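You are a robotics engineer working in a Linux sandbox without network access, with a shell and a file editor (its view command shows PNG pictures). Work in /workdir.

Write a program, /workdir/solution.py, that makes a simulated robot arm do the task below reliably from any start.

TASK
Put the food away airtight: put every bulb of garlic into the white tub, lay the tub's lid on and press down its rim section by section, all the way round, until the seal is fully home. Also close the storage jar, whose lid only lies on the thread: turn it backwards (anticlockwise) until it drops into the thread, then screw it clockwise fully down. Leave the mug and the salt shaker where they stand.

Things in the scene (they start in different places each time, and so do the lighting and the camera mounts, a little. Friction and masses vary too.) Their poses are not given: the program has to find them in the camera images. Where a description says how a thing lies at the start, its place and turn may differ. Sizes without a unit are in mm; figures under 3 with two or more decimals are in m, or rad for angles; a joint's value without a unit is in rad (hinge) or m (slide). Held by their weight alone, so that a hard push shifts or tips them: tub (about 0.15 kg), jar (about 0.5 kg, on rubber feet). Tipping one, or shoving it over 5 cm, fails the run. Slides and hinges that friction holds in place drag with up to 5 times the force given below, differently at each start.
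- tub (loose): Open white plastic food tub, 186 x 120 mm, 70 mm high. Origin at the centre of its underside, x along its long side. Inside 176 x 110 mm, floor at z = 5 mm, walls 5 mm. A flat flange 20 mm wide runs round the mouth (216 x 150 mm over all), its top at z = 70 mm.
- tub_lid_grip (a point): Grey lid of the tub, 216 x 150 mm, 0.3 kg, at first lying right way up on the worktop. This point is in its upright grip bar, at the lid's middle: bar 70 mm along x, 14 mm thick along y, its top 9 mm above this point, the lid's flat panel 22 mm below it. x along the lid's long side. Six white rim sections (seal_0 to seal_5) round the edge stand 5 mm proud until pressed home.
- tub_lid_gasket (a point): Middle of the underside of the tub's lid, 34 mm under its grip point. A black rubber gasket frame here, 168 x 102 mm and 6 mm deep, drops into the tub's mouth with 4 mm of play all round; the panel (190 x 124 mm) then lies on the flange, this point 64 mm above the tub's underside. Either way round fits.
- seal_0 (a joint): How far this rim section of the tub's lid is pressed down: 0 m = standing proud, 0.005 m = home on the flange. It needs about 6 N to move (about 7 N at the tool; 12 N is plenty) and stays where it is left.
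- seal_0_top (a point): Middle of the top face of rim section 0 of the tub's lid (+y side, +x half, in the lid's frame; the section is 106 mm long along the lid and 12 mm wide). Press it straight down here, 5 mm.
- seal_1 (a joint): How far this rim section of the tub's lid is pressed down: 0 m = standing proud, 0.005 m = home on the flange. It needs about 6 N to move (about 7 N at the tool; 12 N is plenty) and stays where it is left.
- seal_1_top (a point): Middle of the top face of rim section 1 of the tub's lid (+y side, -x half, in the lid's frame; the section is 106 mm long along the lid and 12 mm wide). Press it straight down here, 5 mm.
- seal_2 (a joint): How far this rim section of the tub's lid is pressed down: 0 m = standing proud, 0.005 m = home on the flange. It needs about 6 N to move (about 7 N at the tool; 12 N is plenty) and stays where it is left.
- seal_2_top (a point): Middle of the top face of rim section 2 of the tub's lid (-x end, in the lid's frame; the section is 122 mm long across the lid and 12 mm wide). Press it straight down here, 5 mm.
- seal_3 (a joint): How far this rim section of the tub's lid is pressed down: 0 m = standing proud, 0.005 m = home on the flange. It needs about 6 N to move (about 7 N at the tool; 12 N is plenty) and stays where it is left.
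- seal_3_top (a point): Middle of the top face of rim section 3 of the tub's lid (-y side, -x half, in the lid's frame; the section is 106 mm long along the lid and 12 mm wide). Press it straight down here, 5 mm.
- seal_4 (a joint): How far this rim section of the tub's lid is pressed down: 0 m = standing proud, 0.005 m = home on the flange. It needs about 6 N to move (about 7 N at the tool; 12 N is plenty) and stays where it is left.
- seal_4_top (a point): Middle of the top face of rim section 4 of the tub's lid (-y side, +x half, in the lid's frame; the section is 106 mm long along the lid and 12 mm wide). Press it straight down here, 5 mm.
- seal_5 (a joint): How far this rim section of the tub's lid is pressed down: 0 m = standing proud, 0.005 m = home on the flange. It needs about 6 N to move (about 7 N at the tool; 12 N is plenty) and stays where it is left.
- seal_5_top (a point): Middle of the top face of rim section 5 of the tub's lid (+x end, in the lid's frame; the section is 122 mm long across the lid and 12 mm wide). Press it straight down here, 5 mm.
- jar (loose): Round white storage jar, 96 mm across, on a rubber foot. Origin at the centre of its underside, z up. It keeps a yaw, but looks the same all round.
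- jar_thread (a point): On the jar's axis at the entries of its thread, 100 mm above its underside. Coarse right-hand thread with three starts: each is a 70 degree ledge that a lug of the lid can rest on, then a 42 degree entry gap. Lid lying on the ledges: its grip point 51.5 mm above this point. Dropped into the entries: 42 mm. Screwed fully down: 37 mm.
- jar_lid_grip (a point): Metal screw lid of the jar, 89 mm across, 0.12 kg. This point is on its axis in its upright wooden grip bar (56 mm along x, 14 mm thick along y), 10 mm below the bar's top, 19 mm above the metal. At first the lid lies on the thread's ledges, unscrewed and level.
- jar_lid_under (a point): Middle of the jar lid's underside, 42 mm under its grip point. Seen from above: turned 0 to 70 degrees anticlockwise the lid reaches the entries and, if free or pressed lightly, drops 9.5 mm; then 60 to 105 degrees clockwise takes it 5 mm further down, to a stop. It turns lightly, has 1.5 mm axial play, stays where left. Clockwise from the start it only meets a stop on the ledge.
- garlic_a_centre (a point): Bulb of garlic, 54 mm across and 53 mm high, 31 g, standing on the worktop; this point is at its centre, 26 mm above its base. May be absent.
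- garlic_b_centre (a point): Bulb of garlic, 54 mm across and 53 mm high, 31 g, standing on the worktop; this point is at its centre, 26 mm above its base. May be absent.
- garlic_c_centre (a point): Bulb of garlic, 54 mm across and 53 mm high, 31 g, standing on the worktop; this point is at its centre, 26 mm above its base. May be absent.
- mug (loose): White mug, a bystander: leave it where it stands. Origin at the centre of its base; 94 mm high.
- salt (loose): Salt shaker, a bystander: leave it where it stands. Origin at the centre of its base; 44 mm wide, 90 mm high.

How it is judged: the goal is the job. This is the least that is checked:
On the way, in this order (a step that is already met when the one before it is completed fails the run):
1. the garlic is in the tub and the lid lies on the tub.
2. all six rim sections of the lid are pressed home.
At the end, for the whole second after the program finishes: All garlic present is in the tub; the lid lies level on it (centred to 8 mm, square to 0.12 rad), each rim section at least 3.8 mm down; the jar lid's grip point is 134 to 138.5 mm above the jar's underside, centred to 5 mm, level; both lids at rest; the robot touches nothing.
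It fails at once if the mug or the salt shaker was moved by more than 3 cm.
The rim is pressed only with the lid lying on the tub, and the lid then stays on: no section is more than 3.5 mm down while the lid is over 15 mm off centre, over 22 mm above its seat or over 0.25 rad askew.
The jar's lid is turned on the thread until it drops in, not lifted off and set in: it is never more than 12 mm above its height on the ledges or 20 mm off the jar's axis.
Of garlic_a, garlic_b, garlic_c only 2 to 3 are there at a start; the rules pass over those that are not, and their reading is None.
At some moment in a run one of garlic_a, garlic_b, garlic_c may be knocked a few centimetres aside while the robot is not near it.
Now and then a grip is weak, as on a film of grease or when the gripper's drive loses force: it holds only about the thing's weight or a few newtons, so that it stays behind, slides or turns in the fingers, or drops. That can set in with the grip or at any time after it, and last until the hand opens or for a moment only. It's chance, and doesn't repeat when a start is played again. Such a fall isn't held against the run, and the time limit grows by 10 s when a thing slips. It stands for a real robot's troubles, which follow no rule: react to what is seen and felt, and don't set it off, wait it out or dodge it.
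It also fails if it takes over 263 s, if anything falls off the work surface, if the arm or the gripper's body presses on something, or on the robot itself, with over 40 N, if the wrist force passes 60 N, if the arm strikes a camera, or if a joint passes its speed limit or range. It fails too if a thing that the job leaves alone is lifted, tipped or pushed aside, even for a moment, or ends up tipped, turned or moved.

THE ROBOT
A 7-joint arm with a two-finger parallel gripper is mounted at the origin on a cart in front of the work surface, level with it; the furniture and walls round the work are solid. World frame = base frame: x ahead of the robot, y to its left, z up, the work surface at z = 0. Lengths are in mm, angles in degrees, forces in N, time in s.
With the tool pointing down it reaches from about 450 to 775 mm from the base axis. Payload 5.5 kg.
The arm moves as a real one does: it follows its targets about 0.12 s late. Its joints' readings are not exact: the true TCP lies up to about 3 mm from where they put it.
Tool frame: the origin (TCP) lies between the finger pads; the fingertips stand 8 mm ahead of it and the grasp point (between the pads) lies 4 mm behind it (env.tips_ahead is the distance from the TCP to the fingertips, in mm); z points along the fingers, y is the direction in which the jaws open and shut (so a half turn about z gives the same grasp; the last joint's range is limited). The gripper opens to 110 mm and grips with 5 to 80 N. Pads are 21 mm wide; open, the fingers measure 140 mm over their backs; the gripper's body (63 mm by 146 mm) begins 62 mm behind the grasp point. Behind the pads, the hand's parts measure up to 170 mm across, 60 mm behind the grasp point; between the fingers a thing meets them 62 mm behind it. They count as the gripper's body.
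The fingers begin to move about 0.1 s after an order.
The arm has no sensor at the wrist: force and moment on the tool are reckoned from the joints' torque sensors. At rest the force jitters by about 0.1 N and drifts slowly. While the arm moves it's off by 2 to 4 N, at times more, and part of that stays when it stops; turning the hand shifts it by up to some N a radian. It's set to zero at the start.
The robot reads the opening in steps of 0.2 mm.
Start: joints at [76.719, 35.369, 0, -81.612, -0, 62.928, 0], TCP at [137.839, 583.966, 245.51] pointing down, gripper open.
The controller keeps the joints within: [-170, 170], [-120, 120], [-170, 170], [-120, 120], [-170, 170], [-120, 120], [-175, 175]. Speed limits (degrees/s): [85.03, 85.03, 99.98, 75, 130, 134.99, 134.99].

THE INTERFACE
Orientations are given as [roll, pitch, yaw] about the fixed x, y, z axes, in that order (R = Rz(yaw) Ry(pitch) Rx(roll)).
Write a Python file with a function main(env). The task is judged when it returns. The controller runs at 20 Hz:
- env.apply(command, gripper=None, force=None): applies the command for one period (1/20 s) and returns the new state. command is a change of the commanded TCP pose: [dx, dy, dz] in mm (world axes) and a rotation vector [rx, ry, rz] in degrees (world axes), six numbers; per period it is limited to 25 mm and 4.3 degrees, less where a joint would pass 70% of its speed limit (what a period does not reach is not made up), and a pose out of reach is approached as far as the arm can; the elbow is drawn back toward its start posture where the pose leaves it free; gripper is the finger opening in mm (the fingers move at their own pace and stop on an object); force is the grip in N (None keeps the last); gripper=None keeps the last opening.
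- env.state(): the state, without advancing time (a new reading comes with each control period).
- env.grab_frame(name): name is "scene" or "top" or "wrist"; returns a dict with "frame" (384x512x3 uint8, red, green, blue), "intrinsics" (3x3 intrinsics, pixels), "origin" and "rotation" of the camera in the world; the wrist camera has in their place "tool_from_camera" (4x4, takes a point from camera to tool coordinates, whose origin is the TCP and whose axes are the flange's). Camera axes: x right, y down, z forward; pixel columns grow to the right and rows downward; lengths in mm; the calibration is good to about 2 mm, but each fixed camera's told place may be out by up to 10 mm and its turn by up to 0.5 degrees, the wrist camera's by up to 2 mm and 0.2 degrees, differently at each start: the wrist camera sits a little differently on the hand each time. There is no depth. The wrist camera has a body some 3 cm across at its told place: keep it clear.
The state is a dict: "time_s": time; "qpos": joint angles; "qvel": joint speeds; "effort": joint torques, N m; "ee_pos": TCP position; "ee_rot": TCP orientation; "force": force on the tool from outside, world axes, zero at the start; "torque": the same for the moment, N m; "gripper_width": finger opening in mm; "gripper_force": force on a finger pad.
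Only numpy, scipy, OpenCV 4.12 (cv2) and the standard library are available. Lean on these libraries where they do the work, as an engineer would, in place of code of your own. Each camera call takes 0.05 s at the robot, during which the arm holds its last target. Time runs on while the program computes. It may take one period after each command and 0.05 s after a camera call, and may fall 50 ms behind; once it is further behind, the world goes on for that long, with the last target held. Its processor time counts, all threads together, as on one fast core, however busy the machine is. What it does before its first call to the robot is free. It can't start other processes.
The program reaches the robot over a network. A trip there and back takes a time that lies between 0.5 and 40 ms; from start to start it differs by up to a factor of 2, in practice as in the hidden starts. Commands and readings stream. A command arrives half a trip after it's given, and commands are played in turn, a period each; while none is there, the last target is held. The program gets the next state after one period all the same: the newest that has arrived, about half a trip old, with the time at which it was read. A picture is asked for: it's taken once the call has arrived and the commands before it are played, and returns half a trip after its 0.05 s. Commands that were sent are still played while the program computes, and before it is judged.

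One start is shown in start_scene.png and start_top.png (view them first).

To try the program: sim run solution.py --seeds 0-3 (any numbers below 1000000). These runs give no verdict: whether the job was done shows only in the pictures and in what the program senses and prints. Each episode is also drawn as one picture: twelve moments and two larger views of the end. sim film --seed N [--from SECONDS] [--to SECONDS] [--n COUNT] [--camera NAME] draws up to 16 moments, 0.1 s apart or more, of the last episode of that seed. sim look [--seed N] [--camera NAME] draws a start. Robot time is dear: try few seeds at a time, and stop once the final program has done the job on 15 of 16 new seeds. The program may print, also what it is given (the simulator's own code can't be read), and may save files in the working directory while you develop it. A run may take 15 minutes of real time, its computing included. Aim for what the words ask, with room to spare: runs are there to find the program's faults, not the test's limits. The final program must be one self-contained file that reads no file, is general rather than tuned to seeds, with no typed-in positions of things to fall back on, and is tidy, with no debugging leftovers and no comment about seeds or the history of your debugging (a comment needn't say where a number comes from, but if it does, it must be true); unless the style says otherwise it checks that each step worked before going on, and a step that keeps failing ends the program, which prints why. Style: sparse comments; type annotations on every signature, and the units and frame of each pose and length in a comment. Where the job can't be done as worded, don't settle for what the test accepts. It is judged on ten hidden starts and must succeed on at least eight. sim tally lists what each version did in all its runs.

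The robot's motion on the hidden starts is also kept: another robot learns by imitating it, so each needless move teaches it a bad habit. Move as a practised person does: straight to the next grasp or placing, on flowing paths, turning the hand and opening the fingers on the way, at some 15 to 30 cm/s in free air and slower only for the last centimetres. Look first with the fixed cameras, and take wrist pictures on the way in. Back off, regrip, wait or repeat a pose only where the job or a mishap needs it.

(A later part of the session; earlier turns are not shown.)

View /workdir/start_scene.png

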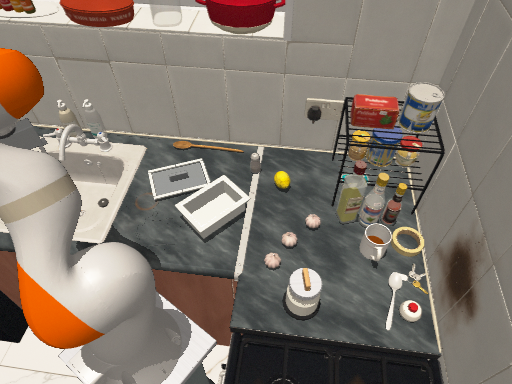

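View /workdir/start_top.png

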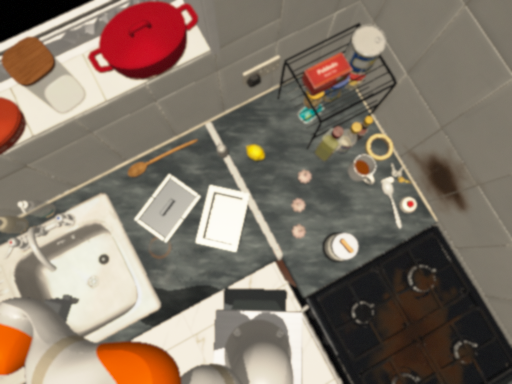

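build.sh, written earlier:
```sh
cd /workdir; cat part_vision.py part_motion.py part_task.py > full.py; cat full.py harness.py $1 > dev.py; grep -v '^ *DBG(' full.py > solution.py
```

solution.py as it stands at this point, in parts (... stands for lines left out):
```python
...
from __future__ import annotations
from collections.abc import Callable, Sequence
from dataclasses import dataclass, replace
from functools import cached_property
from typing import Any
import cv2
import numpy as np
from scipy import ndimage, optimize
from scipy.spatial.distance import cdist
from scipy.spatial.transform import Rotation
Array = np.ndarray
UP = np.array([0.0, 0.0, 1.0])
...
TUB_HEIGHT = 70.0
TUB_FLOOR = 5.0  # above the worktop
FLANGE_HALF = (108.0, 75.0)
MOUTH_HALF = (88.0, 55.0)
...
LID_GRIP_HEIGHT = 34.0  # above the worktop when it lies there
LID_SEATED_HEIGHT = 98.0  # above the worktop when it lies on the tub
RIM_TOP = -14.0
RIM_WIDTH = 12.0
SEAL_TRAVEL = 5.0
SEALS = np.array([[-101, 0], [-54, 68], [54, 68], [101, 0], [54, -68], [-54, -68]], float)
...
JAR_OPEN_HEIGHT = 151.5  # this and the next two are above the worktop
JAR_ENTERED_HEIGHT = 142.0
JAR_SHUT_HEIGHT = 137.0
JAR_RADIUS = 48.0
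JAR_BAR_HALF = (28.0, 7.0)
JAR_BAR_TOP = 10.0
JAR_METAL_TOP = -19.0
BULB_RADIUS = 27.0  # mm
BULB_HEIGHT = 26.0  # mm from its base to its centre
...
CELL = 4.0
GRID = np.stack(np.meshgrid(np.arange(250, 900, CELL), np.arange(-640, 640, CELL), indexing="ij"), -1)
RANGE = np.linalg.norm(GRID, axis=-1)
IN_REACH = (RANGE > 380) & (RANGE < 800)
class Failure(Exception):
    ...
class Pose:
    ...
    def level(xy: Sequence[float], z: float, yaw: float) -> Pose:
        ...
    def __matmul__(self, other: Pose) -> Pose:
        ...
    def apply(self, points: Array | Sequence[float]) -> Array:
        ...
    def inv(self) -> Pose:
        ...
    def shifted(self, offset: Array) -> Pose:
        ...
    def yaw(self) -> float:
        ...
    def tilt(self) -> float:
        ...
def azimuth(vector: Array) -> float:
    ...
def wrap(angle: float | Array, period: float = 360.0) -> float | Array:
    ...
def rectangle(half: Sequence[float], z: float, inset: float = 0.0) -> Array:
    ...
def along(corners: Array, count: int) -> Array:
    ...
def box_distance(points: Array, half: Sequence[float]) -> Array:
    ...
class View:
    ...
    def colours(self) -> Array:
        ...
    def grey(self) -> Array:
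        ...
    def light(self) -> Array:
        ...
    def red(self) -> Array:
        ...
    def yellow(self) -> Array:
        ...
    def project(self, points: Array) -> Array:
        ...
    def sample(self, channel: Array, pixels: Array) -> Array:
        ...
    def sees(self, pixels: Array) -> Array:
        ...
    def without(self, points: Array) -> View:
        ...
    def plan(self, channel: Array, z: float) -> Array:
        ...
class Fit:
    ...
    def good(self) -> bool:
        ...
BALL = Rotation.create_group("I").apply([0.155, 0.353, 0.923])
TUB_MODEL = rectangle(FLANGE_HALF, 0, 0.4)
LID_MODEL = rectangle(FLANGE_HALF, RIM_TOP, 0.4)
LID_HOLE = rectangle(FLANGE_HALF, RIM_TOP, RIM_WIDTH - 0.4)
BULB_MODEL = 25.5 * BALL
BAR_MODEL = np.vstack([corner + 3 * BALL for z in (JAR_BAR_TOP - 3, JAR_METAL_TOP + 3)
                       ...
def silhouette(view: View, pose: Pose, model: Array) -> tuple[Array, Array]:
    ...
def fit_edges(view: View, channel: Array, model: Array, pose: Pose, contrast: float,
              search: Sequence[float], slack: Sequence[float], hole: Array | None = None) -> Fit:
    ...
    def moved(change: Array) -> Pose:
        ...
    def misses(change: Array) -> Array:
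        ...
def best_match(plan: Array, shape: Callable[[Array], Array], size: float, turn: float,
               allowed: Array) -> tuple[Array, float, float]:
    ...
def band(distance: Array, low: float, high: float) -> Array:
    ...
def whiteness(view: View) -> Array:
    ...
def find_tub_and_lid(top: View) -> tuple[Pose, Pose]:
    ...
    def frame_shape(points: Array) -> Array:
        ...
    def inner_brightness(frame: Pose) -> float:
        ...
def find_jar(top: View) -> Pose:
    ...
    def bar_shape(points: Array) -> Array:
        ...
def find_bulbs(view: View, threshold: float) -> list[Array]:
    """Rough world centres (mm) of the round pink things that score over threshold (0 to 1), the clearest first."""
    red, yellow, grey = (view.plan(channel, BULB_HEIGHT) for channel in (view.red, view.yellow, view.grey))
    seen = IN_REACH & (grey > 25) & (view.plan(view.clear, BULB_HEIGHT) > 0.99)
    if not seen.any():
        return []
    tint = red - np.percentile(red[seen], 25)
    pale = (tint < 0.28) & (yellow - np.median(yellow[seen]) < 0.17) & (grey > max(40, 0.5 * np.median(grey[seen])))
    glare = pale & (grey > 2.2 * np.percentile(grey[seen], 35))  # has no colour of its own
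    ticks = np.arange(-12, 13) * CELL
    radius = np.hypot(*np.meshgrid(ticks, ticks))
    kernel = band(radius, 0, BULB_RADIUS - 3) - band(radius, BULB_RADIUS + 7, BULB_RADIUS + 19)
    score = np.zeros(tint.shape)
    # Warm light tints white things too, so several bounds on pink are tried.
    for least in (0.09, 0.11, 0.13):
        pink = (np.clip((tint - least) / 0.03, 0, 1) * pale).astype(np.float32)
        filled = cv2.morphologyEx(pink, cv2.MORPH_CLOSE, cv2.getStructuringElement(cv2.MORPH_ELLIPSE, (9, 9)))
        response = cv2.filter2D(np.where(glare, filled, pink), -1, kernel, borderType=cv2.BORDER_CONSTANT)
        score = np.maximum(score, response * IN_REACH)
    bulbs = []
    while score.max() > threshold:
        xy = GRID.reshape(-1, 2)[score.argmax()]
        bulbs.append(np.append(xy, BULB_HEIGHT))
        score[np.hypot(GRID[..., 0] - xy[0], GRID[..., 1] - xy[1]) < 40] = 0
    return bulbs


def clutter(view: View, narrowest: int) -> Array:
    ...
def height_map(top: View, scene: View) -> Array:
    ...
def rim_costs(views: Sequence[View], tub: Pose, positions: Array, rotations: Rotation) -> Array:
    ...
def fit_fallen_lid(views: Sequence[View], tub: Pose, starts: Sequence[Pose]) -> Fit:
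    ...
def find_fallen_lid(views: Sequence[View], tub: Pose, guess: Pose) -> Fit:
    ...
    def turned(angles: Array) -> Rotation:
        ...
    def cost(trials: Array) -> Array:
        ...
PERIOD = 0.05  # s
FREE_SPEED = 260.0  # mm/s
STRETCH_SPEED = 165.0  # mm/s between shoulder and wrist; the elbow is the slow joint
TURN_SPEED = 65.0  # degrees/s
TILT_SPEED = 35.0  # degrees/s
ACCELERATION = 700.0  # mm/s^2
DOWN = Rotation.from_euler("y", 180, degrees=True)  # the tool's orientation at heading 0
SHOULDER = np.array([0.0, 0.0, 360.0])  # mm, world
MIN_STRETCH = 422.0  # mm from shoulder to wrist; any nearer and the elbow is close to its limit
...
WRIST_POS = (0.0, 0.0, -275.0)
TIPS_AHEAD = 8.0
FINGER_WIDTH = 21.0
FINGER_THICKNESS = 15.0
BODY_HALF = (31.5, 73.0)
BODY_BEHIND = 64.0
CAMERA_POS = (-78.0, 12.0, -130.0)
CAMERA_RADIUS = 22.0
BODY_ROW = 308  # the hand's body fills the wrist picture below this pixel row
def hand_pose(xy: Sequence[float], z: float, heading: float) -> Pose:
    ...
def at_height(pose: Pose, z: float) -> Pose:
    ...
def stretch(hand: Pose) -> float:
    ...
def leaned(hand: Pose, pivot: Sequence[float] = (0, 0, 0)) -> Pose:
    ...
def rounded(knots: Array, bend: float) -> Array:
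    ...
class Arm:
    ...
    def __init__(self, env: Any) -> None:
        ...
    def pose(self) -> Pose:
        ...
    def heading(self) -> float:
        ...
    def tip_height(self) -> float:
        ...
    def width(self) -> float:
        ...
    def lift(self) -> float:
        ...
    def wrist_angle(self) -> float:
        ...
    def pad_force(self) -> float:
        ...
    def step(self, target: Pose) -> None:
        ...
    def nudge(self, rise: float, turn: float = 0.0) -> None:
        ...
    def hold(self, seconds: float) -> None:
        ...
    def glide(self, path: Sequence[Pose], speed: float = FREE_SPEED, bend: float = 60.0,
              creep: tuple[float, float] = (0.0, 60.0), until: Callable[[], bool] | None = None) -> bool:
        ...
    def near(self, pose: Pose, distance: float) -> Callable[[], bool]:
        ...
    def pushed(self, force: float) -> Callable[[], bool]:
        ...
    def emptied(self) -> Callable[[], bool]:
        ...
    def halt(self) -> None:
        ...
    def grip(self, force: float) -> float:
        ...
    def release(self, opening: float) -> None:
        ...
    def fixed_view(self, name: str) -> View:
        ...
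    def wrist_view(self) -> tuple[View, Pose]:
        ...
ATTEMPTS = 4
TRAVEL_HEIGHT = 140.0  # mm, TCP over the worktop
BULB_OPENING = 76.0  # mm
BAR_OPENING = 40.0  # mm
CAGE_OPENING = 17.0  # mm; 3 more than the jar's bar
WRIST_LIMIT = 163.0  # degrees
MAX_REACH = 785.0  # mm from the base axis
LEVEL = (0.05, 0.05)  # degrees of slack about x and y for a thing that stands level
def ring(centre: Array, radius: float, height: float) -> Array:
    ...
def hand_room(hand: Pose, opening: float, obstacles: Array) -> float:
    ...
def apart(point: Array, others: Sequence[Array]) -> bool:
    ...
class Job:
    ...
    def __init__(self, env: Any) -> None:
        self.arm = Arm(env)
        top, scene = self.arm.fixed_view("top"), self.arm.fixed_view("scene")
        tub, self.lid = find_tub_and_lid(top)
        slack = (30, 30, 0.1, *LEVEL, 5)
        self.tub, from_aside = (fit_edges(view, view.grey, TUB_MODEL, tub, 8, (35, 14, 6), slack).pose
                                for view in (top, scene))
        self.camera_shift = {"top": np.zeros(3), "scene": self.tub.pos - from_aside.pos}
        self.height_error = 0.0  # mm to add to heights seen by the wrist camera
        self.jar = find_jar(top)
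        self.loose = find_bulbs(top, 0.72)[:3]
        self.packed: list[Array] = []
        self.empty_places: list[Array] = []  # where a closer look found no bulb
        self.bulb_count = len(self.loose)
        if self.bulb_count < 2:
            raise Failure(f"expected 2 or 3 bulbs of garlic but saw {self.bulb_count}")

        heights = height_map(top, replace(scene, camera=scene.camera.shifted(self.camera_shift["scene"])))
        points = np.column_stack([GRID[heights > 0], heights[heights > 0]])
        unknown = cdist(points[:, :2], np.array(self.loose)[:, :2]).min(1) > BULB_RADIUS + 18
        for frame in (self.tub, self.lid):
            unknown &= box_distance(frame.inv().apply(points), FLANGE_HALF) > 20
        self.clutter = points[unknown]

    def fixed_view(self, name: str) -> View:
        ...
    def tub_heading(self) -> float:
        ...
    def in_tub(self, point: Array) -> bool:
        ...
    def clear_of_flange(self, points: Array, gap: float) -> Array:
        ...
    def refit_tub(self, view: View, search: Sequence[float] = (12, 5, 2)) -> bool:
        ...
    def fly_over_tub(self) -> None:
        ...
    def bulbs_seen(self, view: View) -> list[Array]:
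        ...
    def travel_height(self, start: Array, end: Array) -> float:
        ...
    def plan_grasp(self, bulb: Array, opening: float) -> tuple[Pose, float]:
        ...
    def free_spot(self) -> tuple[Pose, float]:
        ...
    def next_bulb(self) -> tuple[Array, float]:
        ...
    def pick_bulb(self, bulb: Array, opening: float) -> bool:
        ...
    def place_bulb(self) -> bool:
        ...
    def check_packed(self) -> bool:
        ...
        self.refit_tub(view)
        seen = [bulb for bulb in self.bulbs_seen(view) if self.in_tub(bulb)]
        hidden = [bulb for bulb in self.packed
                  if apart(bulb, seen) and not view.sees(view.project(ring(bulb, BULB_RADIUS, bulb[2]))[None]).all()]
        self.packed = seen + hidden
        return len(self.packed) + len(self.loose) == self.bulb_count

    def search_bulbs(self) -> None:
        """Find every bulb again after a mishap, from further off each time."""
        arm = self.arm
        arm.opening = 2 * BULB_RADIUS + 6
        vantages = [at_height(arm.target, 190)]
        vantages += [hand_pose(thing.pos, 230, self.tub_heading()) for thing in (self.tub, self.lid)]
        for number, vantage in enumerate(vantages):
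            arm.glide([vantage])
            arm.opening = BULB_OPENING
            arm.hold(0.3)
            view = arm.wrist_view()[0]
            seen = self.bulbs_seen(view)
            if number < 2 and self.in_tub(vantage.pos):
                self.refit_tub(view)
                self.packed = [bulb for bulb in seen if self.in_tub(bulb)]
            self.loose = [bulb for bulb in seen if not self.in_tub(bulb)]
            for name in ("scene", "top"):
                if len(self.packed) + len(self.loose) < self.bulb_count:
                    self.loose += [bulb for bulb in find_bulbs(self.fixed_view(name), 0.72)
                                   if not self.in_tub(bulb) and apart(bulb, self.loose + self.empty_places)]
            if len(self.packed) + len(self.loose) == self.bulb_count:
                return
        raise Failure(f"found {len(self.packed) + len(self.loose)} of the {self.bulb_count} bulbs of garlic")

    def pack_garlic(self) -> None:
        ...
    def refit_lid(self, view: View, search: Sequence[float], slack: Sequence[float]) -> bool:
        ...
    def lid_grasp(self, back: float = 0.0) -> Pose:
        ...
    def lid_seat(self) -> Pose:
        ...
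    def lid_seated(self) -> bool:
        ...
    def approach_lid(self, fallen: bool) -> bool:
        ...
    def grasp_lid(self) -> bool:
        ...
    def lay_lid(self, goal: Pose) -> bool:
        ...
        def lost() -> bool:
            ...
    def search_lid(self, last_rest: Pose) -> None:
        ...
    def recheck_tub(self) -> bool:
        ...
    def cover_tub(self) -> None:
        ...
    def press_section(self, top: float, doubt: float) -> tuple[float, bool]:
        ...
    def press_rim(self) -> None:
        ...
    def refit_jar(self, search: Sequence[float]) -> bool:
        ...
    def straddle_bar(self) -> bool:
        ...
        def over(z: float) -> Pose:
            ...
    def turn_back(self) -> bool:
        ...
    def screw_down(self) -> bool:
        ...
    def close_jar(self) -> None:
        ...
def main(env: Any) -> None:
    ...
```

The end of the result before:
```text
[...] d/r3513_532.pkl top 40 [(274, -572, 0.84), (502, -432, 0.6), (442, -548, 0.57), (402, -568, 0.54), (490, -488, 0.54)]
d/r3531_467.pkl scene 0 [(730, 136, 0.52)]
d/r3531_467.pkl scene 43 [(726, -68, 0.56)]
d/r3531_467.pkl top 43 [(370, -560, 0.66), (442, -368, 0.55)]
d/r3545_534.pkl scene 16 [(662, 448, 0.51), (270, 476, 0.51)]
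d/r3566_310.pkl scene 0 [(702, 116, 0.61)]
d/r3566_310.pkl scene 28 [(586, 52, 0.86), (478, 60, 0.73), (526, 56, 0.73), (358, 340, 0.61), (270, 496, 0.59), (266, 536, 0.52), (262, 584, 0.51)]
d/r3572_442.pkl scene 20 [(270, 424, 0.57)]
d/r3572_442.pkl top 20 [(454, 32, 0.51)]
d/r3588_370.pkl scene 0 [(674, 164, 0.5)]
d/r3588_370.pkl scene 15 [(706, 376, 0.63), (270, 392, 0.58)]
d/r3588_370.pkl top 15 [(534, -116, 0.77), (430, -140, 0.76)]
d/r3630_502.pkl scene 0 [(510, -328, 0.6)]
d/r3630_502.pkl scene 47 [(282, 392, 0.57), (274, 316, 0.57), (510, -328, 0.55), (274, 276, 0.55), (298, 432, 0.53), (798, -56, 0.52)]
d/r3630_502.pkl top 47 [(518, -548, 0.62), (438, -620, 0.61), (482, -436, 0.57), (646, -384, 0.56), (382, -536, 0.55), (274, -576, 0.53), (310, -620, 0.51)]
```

```bash
cd /workdir; python3 - <<'E'
def rep(f,pairs):
    s=open(f).read()
    for a,b in pairs:
        assert s.count(a)==1,(f,a,s.count(a))
        s=s.replace(a,b)
    open(f,'w').write(s)
rep('part_task.py',[("find_bulbs(top, 0.72)","find_bulbs(top, 0.75)"),
('''                    self.loose += [bulb for bulb in find_bulbs(self.fixed_view(name), 0.72)
                                   if not self.in_tub(bulb) and apart(bulb, self.loose + self.empty_places)]
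''','''                    self.loose += [bulb for bulb in find_bulbs(self.fixed_view(name), 0.72) if self.may_be_loose(bulb)]
'''),
('''    def search_bulbs(self)''','''    def may_be_loose(self, point: Array) -> bool:
        """Whether a bulb not yet accounted for could have rolled to a point (mm, world) outside the tub."""
        near = cdist([point], [self.tub.pos, *self.first_places]).min() < 280
        return near and not self.in_tub(point) and apart(point, self.loose + self.empty_places)

    def search_bulbs(self)'''),
('''        self.bulb_count = len(self.loose)
''','''        self.first_places = tuple(self.loose)
        self.bulb_count = len(self.loose)
''')])
rep('part_vision.py',[("  # has no colour of its own","  # too bright to show its colour")])
E
sh build.sh; awk 'length>120{print FILENAME":"FNR": "length}' solution.py; sim run dev.py --seeds 25-28 | grep -v "  bulb\|press\|carried"
```

```text
seed 25: ran (45.79 s, 0.27 s of it while the program computed)
  peaks (forces smoothed over 0.04 s; joint_speed as a share of its limit): {'wrist_N': 18.92, 'joint_speed': 0.47}
  printed:
    2.63 tub [449.12  92.15  70.17] -3.4 0.99
    3.75 off 4.44
    3.75 grasp [ 542.43 -158.31   24.  ] -3.4 1.0
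    8.37 tub [449.92  92.    70.28] -3.3 1.0
    8.37 packed 0 [57.63  2.59]
    9.03 off 2.19
    9.03 grasp [ 440.56 -110.53   24.  ] -3.3 0.94
    13.50 tub [449.47  91.75  69.58] -3.37 0.98
    13.50 packed 0 [-55.1    2.55] [55.7   2.81]
    14.76 off 2.9
    14.76 grasp [ 656.7  -123.35   24.  ] -3.37 1.0
    19.67 tub [449.51  92.25  70.24] -3.35 0.99
    19.67 packed 0 [-54.61   2.57] [57.68  2.74] [2.04 1.87]
    20.48 lid [461.21 331.87  33.82] -32.55 0.0 0.98
    23.75 lid [449.12  97.95 135.05] -3.9 0.16 0.88
    23.75 in hand [ 0.7   1.57 -5.45] 0.0
    25.42 lid [449.45  92.75  96.88] -3.44 0.52 0.91
    25.42 seated [-0.09  0.5  -1.12] 0.52 -0.08
    25.42 seated [-0.09  0.5  -1.12] 0.52 -0.08
    39.73 jar [ 407.54 -301.76  143.19] -48.79 1.0
    40.19 jar [ 407.82 -302.34  144.72] -48.99 1.0
    41.50 straddle False 129.3
    43.40 screw 87.5 3 3.57 83.74
    44.25 jar [ 408.83 -304.17  138.98] -126.61 1.0
    Done: the garlic is sealed in the tub and the jar is shut.
    log 3371_557
seed 26: ran (52.47 s, 0.47 s of it while the program computed)
  peaks (forces smoothed over 0.04 s; joint_speed as a share of its limit): {'wrist_N': 23.07, 'joint_speed': 0.7}
  printed:
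    2.81 tub [587.1  137.25  72.76] 3.41 0.7
    3.92 off 5.15
    3.92 grasp [ 438.66 -108.44   24.  ] 3.41 1.0
    8.84 tub [587.85 138.47  73.39] 4.46 0.95
    8.84 packed 0 [54.94 -1.82]
    9.76 off 7.7
    9.76 grasp [ 539.27 -100.9    24.  ] 4.46 1.0
    14.27 tub [587.87 137.51  73.49] 4.52 0.79
    14.27 packed 0 [-57.94   2.55] [52.97 -1.35]
    15.71 off 0.65
    15.71 grasp [ 667.29 -159.41   24.  ] 104.52 0.67
    20.88 tub [586.77 139.48  73.12] 4.38 0.85
    20.88 packed 0 [55.44 -2.33] [-57.45   1.6 ] [-4.58 -0.51]
    21.49 lid [477.94 294.54  40.21] 9.64 0.01 0.86
    24.46 lid [583.27 143.47 129.38] 4.36 0.14 0.84
    24.46 in hand [0.97 0.74 0.29] 0.0
    26.02 lid [586.51 139.75  98.39] 4.36 0.29 0.85
    26.02 seated [-0.24  0.29  0.39] 0.29 -0.01
    26.02 seated [-0.24  0.29  0.39] 0.29 -0.01
    41.39 jar [ 415.53 -368.1   143.74] 50.21 0.98
    41.95 jar [ 417.69 -362.93  150.87] 50.12 0.99
    43.32 straddle True 133.69
    46.47 jar [ 416.58 -361.36  142.36] 130.08 1.0
    The jar's lid is not down yet; taking it again.
    47.53 jar [ 418.11 -359.46  139.65] 129.92 1.0
    50.85 jar [ 418.11 -359.46  142.  ] 129.92 0.0
    Stopped: the wrist camera did not find the jar's bar.
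    log 3317_215
seed 27: ran (48.53 s, 0.42 s of it while the program computed)
  peaks (forces smoothed over 0.04 s; joint_speed as a share of its limit): {'wrist_N': 19.92, 'joint_speed': 0.62}
  printed:
    2.79 tub [568.8  157.7   70.23] -4.08 0.99
    3.85 off 3.54
    3.85 grasp [ 552.99 -104.76   24.  ] -4.08 1.0
    8.52 tub [570.87 155.34  68.49] -4.33 0.96
    8.52 packed 0 [56.38  2.22]
    9.53 off 1.71
    9.53 grasp [ 666.27 -126.49   24.  ] -4.33 1.0
    14.40 tub [570.75 155.01  67.93] -4.4 1.0
    14.40 packed 0 [-55.45   0.45] [52.41  2.85]
    15.52 off 7.0
    15.52 grasp [ 446.22 -145.22   24.  ] 5.6 0.94
    20.82 tub [570.49 154.95  67.99] -4.39 0.99
    20.82 packed 0 [-53.79   0.27] [55.09  2.96] [ 1.78 -0.14]
    21.69 lid [489.44 386.72  32.94] 13.63 0.01 1.0
    24.91 lid [567.27 159.54 137.34] -3.91 0.31 0.9
    24.91 in hand [ 1.16 -1.15 -4.77] 0.0
    26.57 lid [570.35 155.18  96.2 ] -4.48 0.3 0.91
    26.57 seated [-0.16  0.22 -1.8 ] 0.3 -0.08
    26.57 seated [-0.16  0.22 -1.8 ] 0.3 -0.08
    41.64 jar [ 454.36 -300.15  147.18] 35.78 0.97
    42.10 jar [ 455.76 -301.09  153.9 ] 37.17 1.0
    43.47 straddle True 133.68
    44.22 back 14.5
    46.12 screw 91.5 3 2.96 -5.58
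    46.97 jar [ 453.83 -301.03  138.3 ] -29.6 1.0
    Done: the garlic is sealed in the tub and the jar is shut.
    log 3465_429
seed 28: ran (48.0 s, 1.32 s of it while the program computed)
  peaks (forces smoothed over 0.04 s; joint_speed as a share of its limit): {'wrist_N': 21.68, 'joint_speed': 0.61}
  printed:
    2.72 tub [590.51 148.7   69.98] -11.22 1.0
    3.98 off 2.93
    3.98 grasp [ 430.59 -130.36   24.  ] -1.22 0.95
    8.94 tub [590.77 148.52  69.74] -11.06 0.91
    8.94 packed 0 [41.36  1.53]
    9.81 off 2.78
    9.81 grasp [ 646.81 -115.01   24.  ] 18.94 0.89
    14.57 tub [591.06 148.25  69.07] -11.11 0.98
    14.57 packed 0 [-42.21   1.99] [38.67  1.64]
    15.43 lid [447.01 373.25  32.7 ] -73.37 0.0 0.99
    The tub's lid is not where it should be; looking for it.
    18.25 fallen [427.42 349.41  32.04] -71.15 0.34 1.0
    18.25 seated [-199.32  165.87  -65.96] 0.34 -60.05
    20.97 tub [591.11 148.7   69.66] -11.18 1.0
    22.18 confirm [428.26 348.47  32.8 ] -70.96 0.8 1.0
    25.49 lid [586.12 154.47 136.27] -12.65 0.06 0.87
    25.49 in hand [ 1.47  1.02 -3.98] 0.0
    27.16 lid [590.85 148.37  96.27] -11.24 0.91 0.91
    27.16 seated [-0.19 -0.38 -1.73] 0.91 -0.07
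    27.16 seated [-0.19 -0.38 -1.73] 0.91 -0.07
    41.08 jar [ 597.53 -339.08  148.87] -70.67 1.0
    41.53 jar [ 597.96 -338.97  151.  ] -70.78 1.0
    42.80 straddle True 134.14
    43.65 back 16.0
    45.60 screw 93.5 3 3.21 108.6
    46.45 jar [ 598.23 -340.01  137.15] -138.2 1.0
    Done: the garlic is sealed in the tub and the jar is shut.
    log 3258_435
seed 25 drawn, picture: /workdir/pics/film_74_25.png
seed 26 drawn, picture: /workdir/pics/film_74_26.png
seed 27 drawn, picture: /workdir/pics/film_74_27.png
seed 28 drawn, picture: /workdir/pics/film_74_28.png
4 run
```

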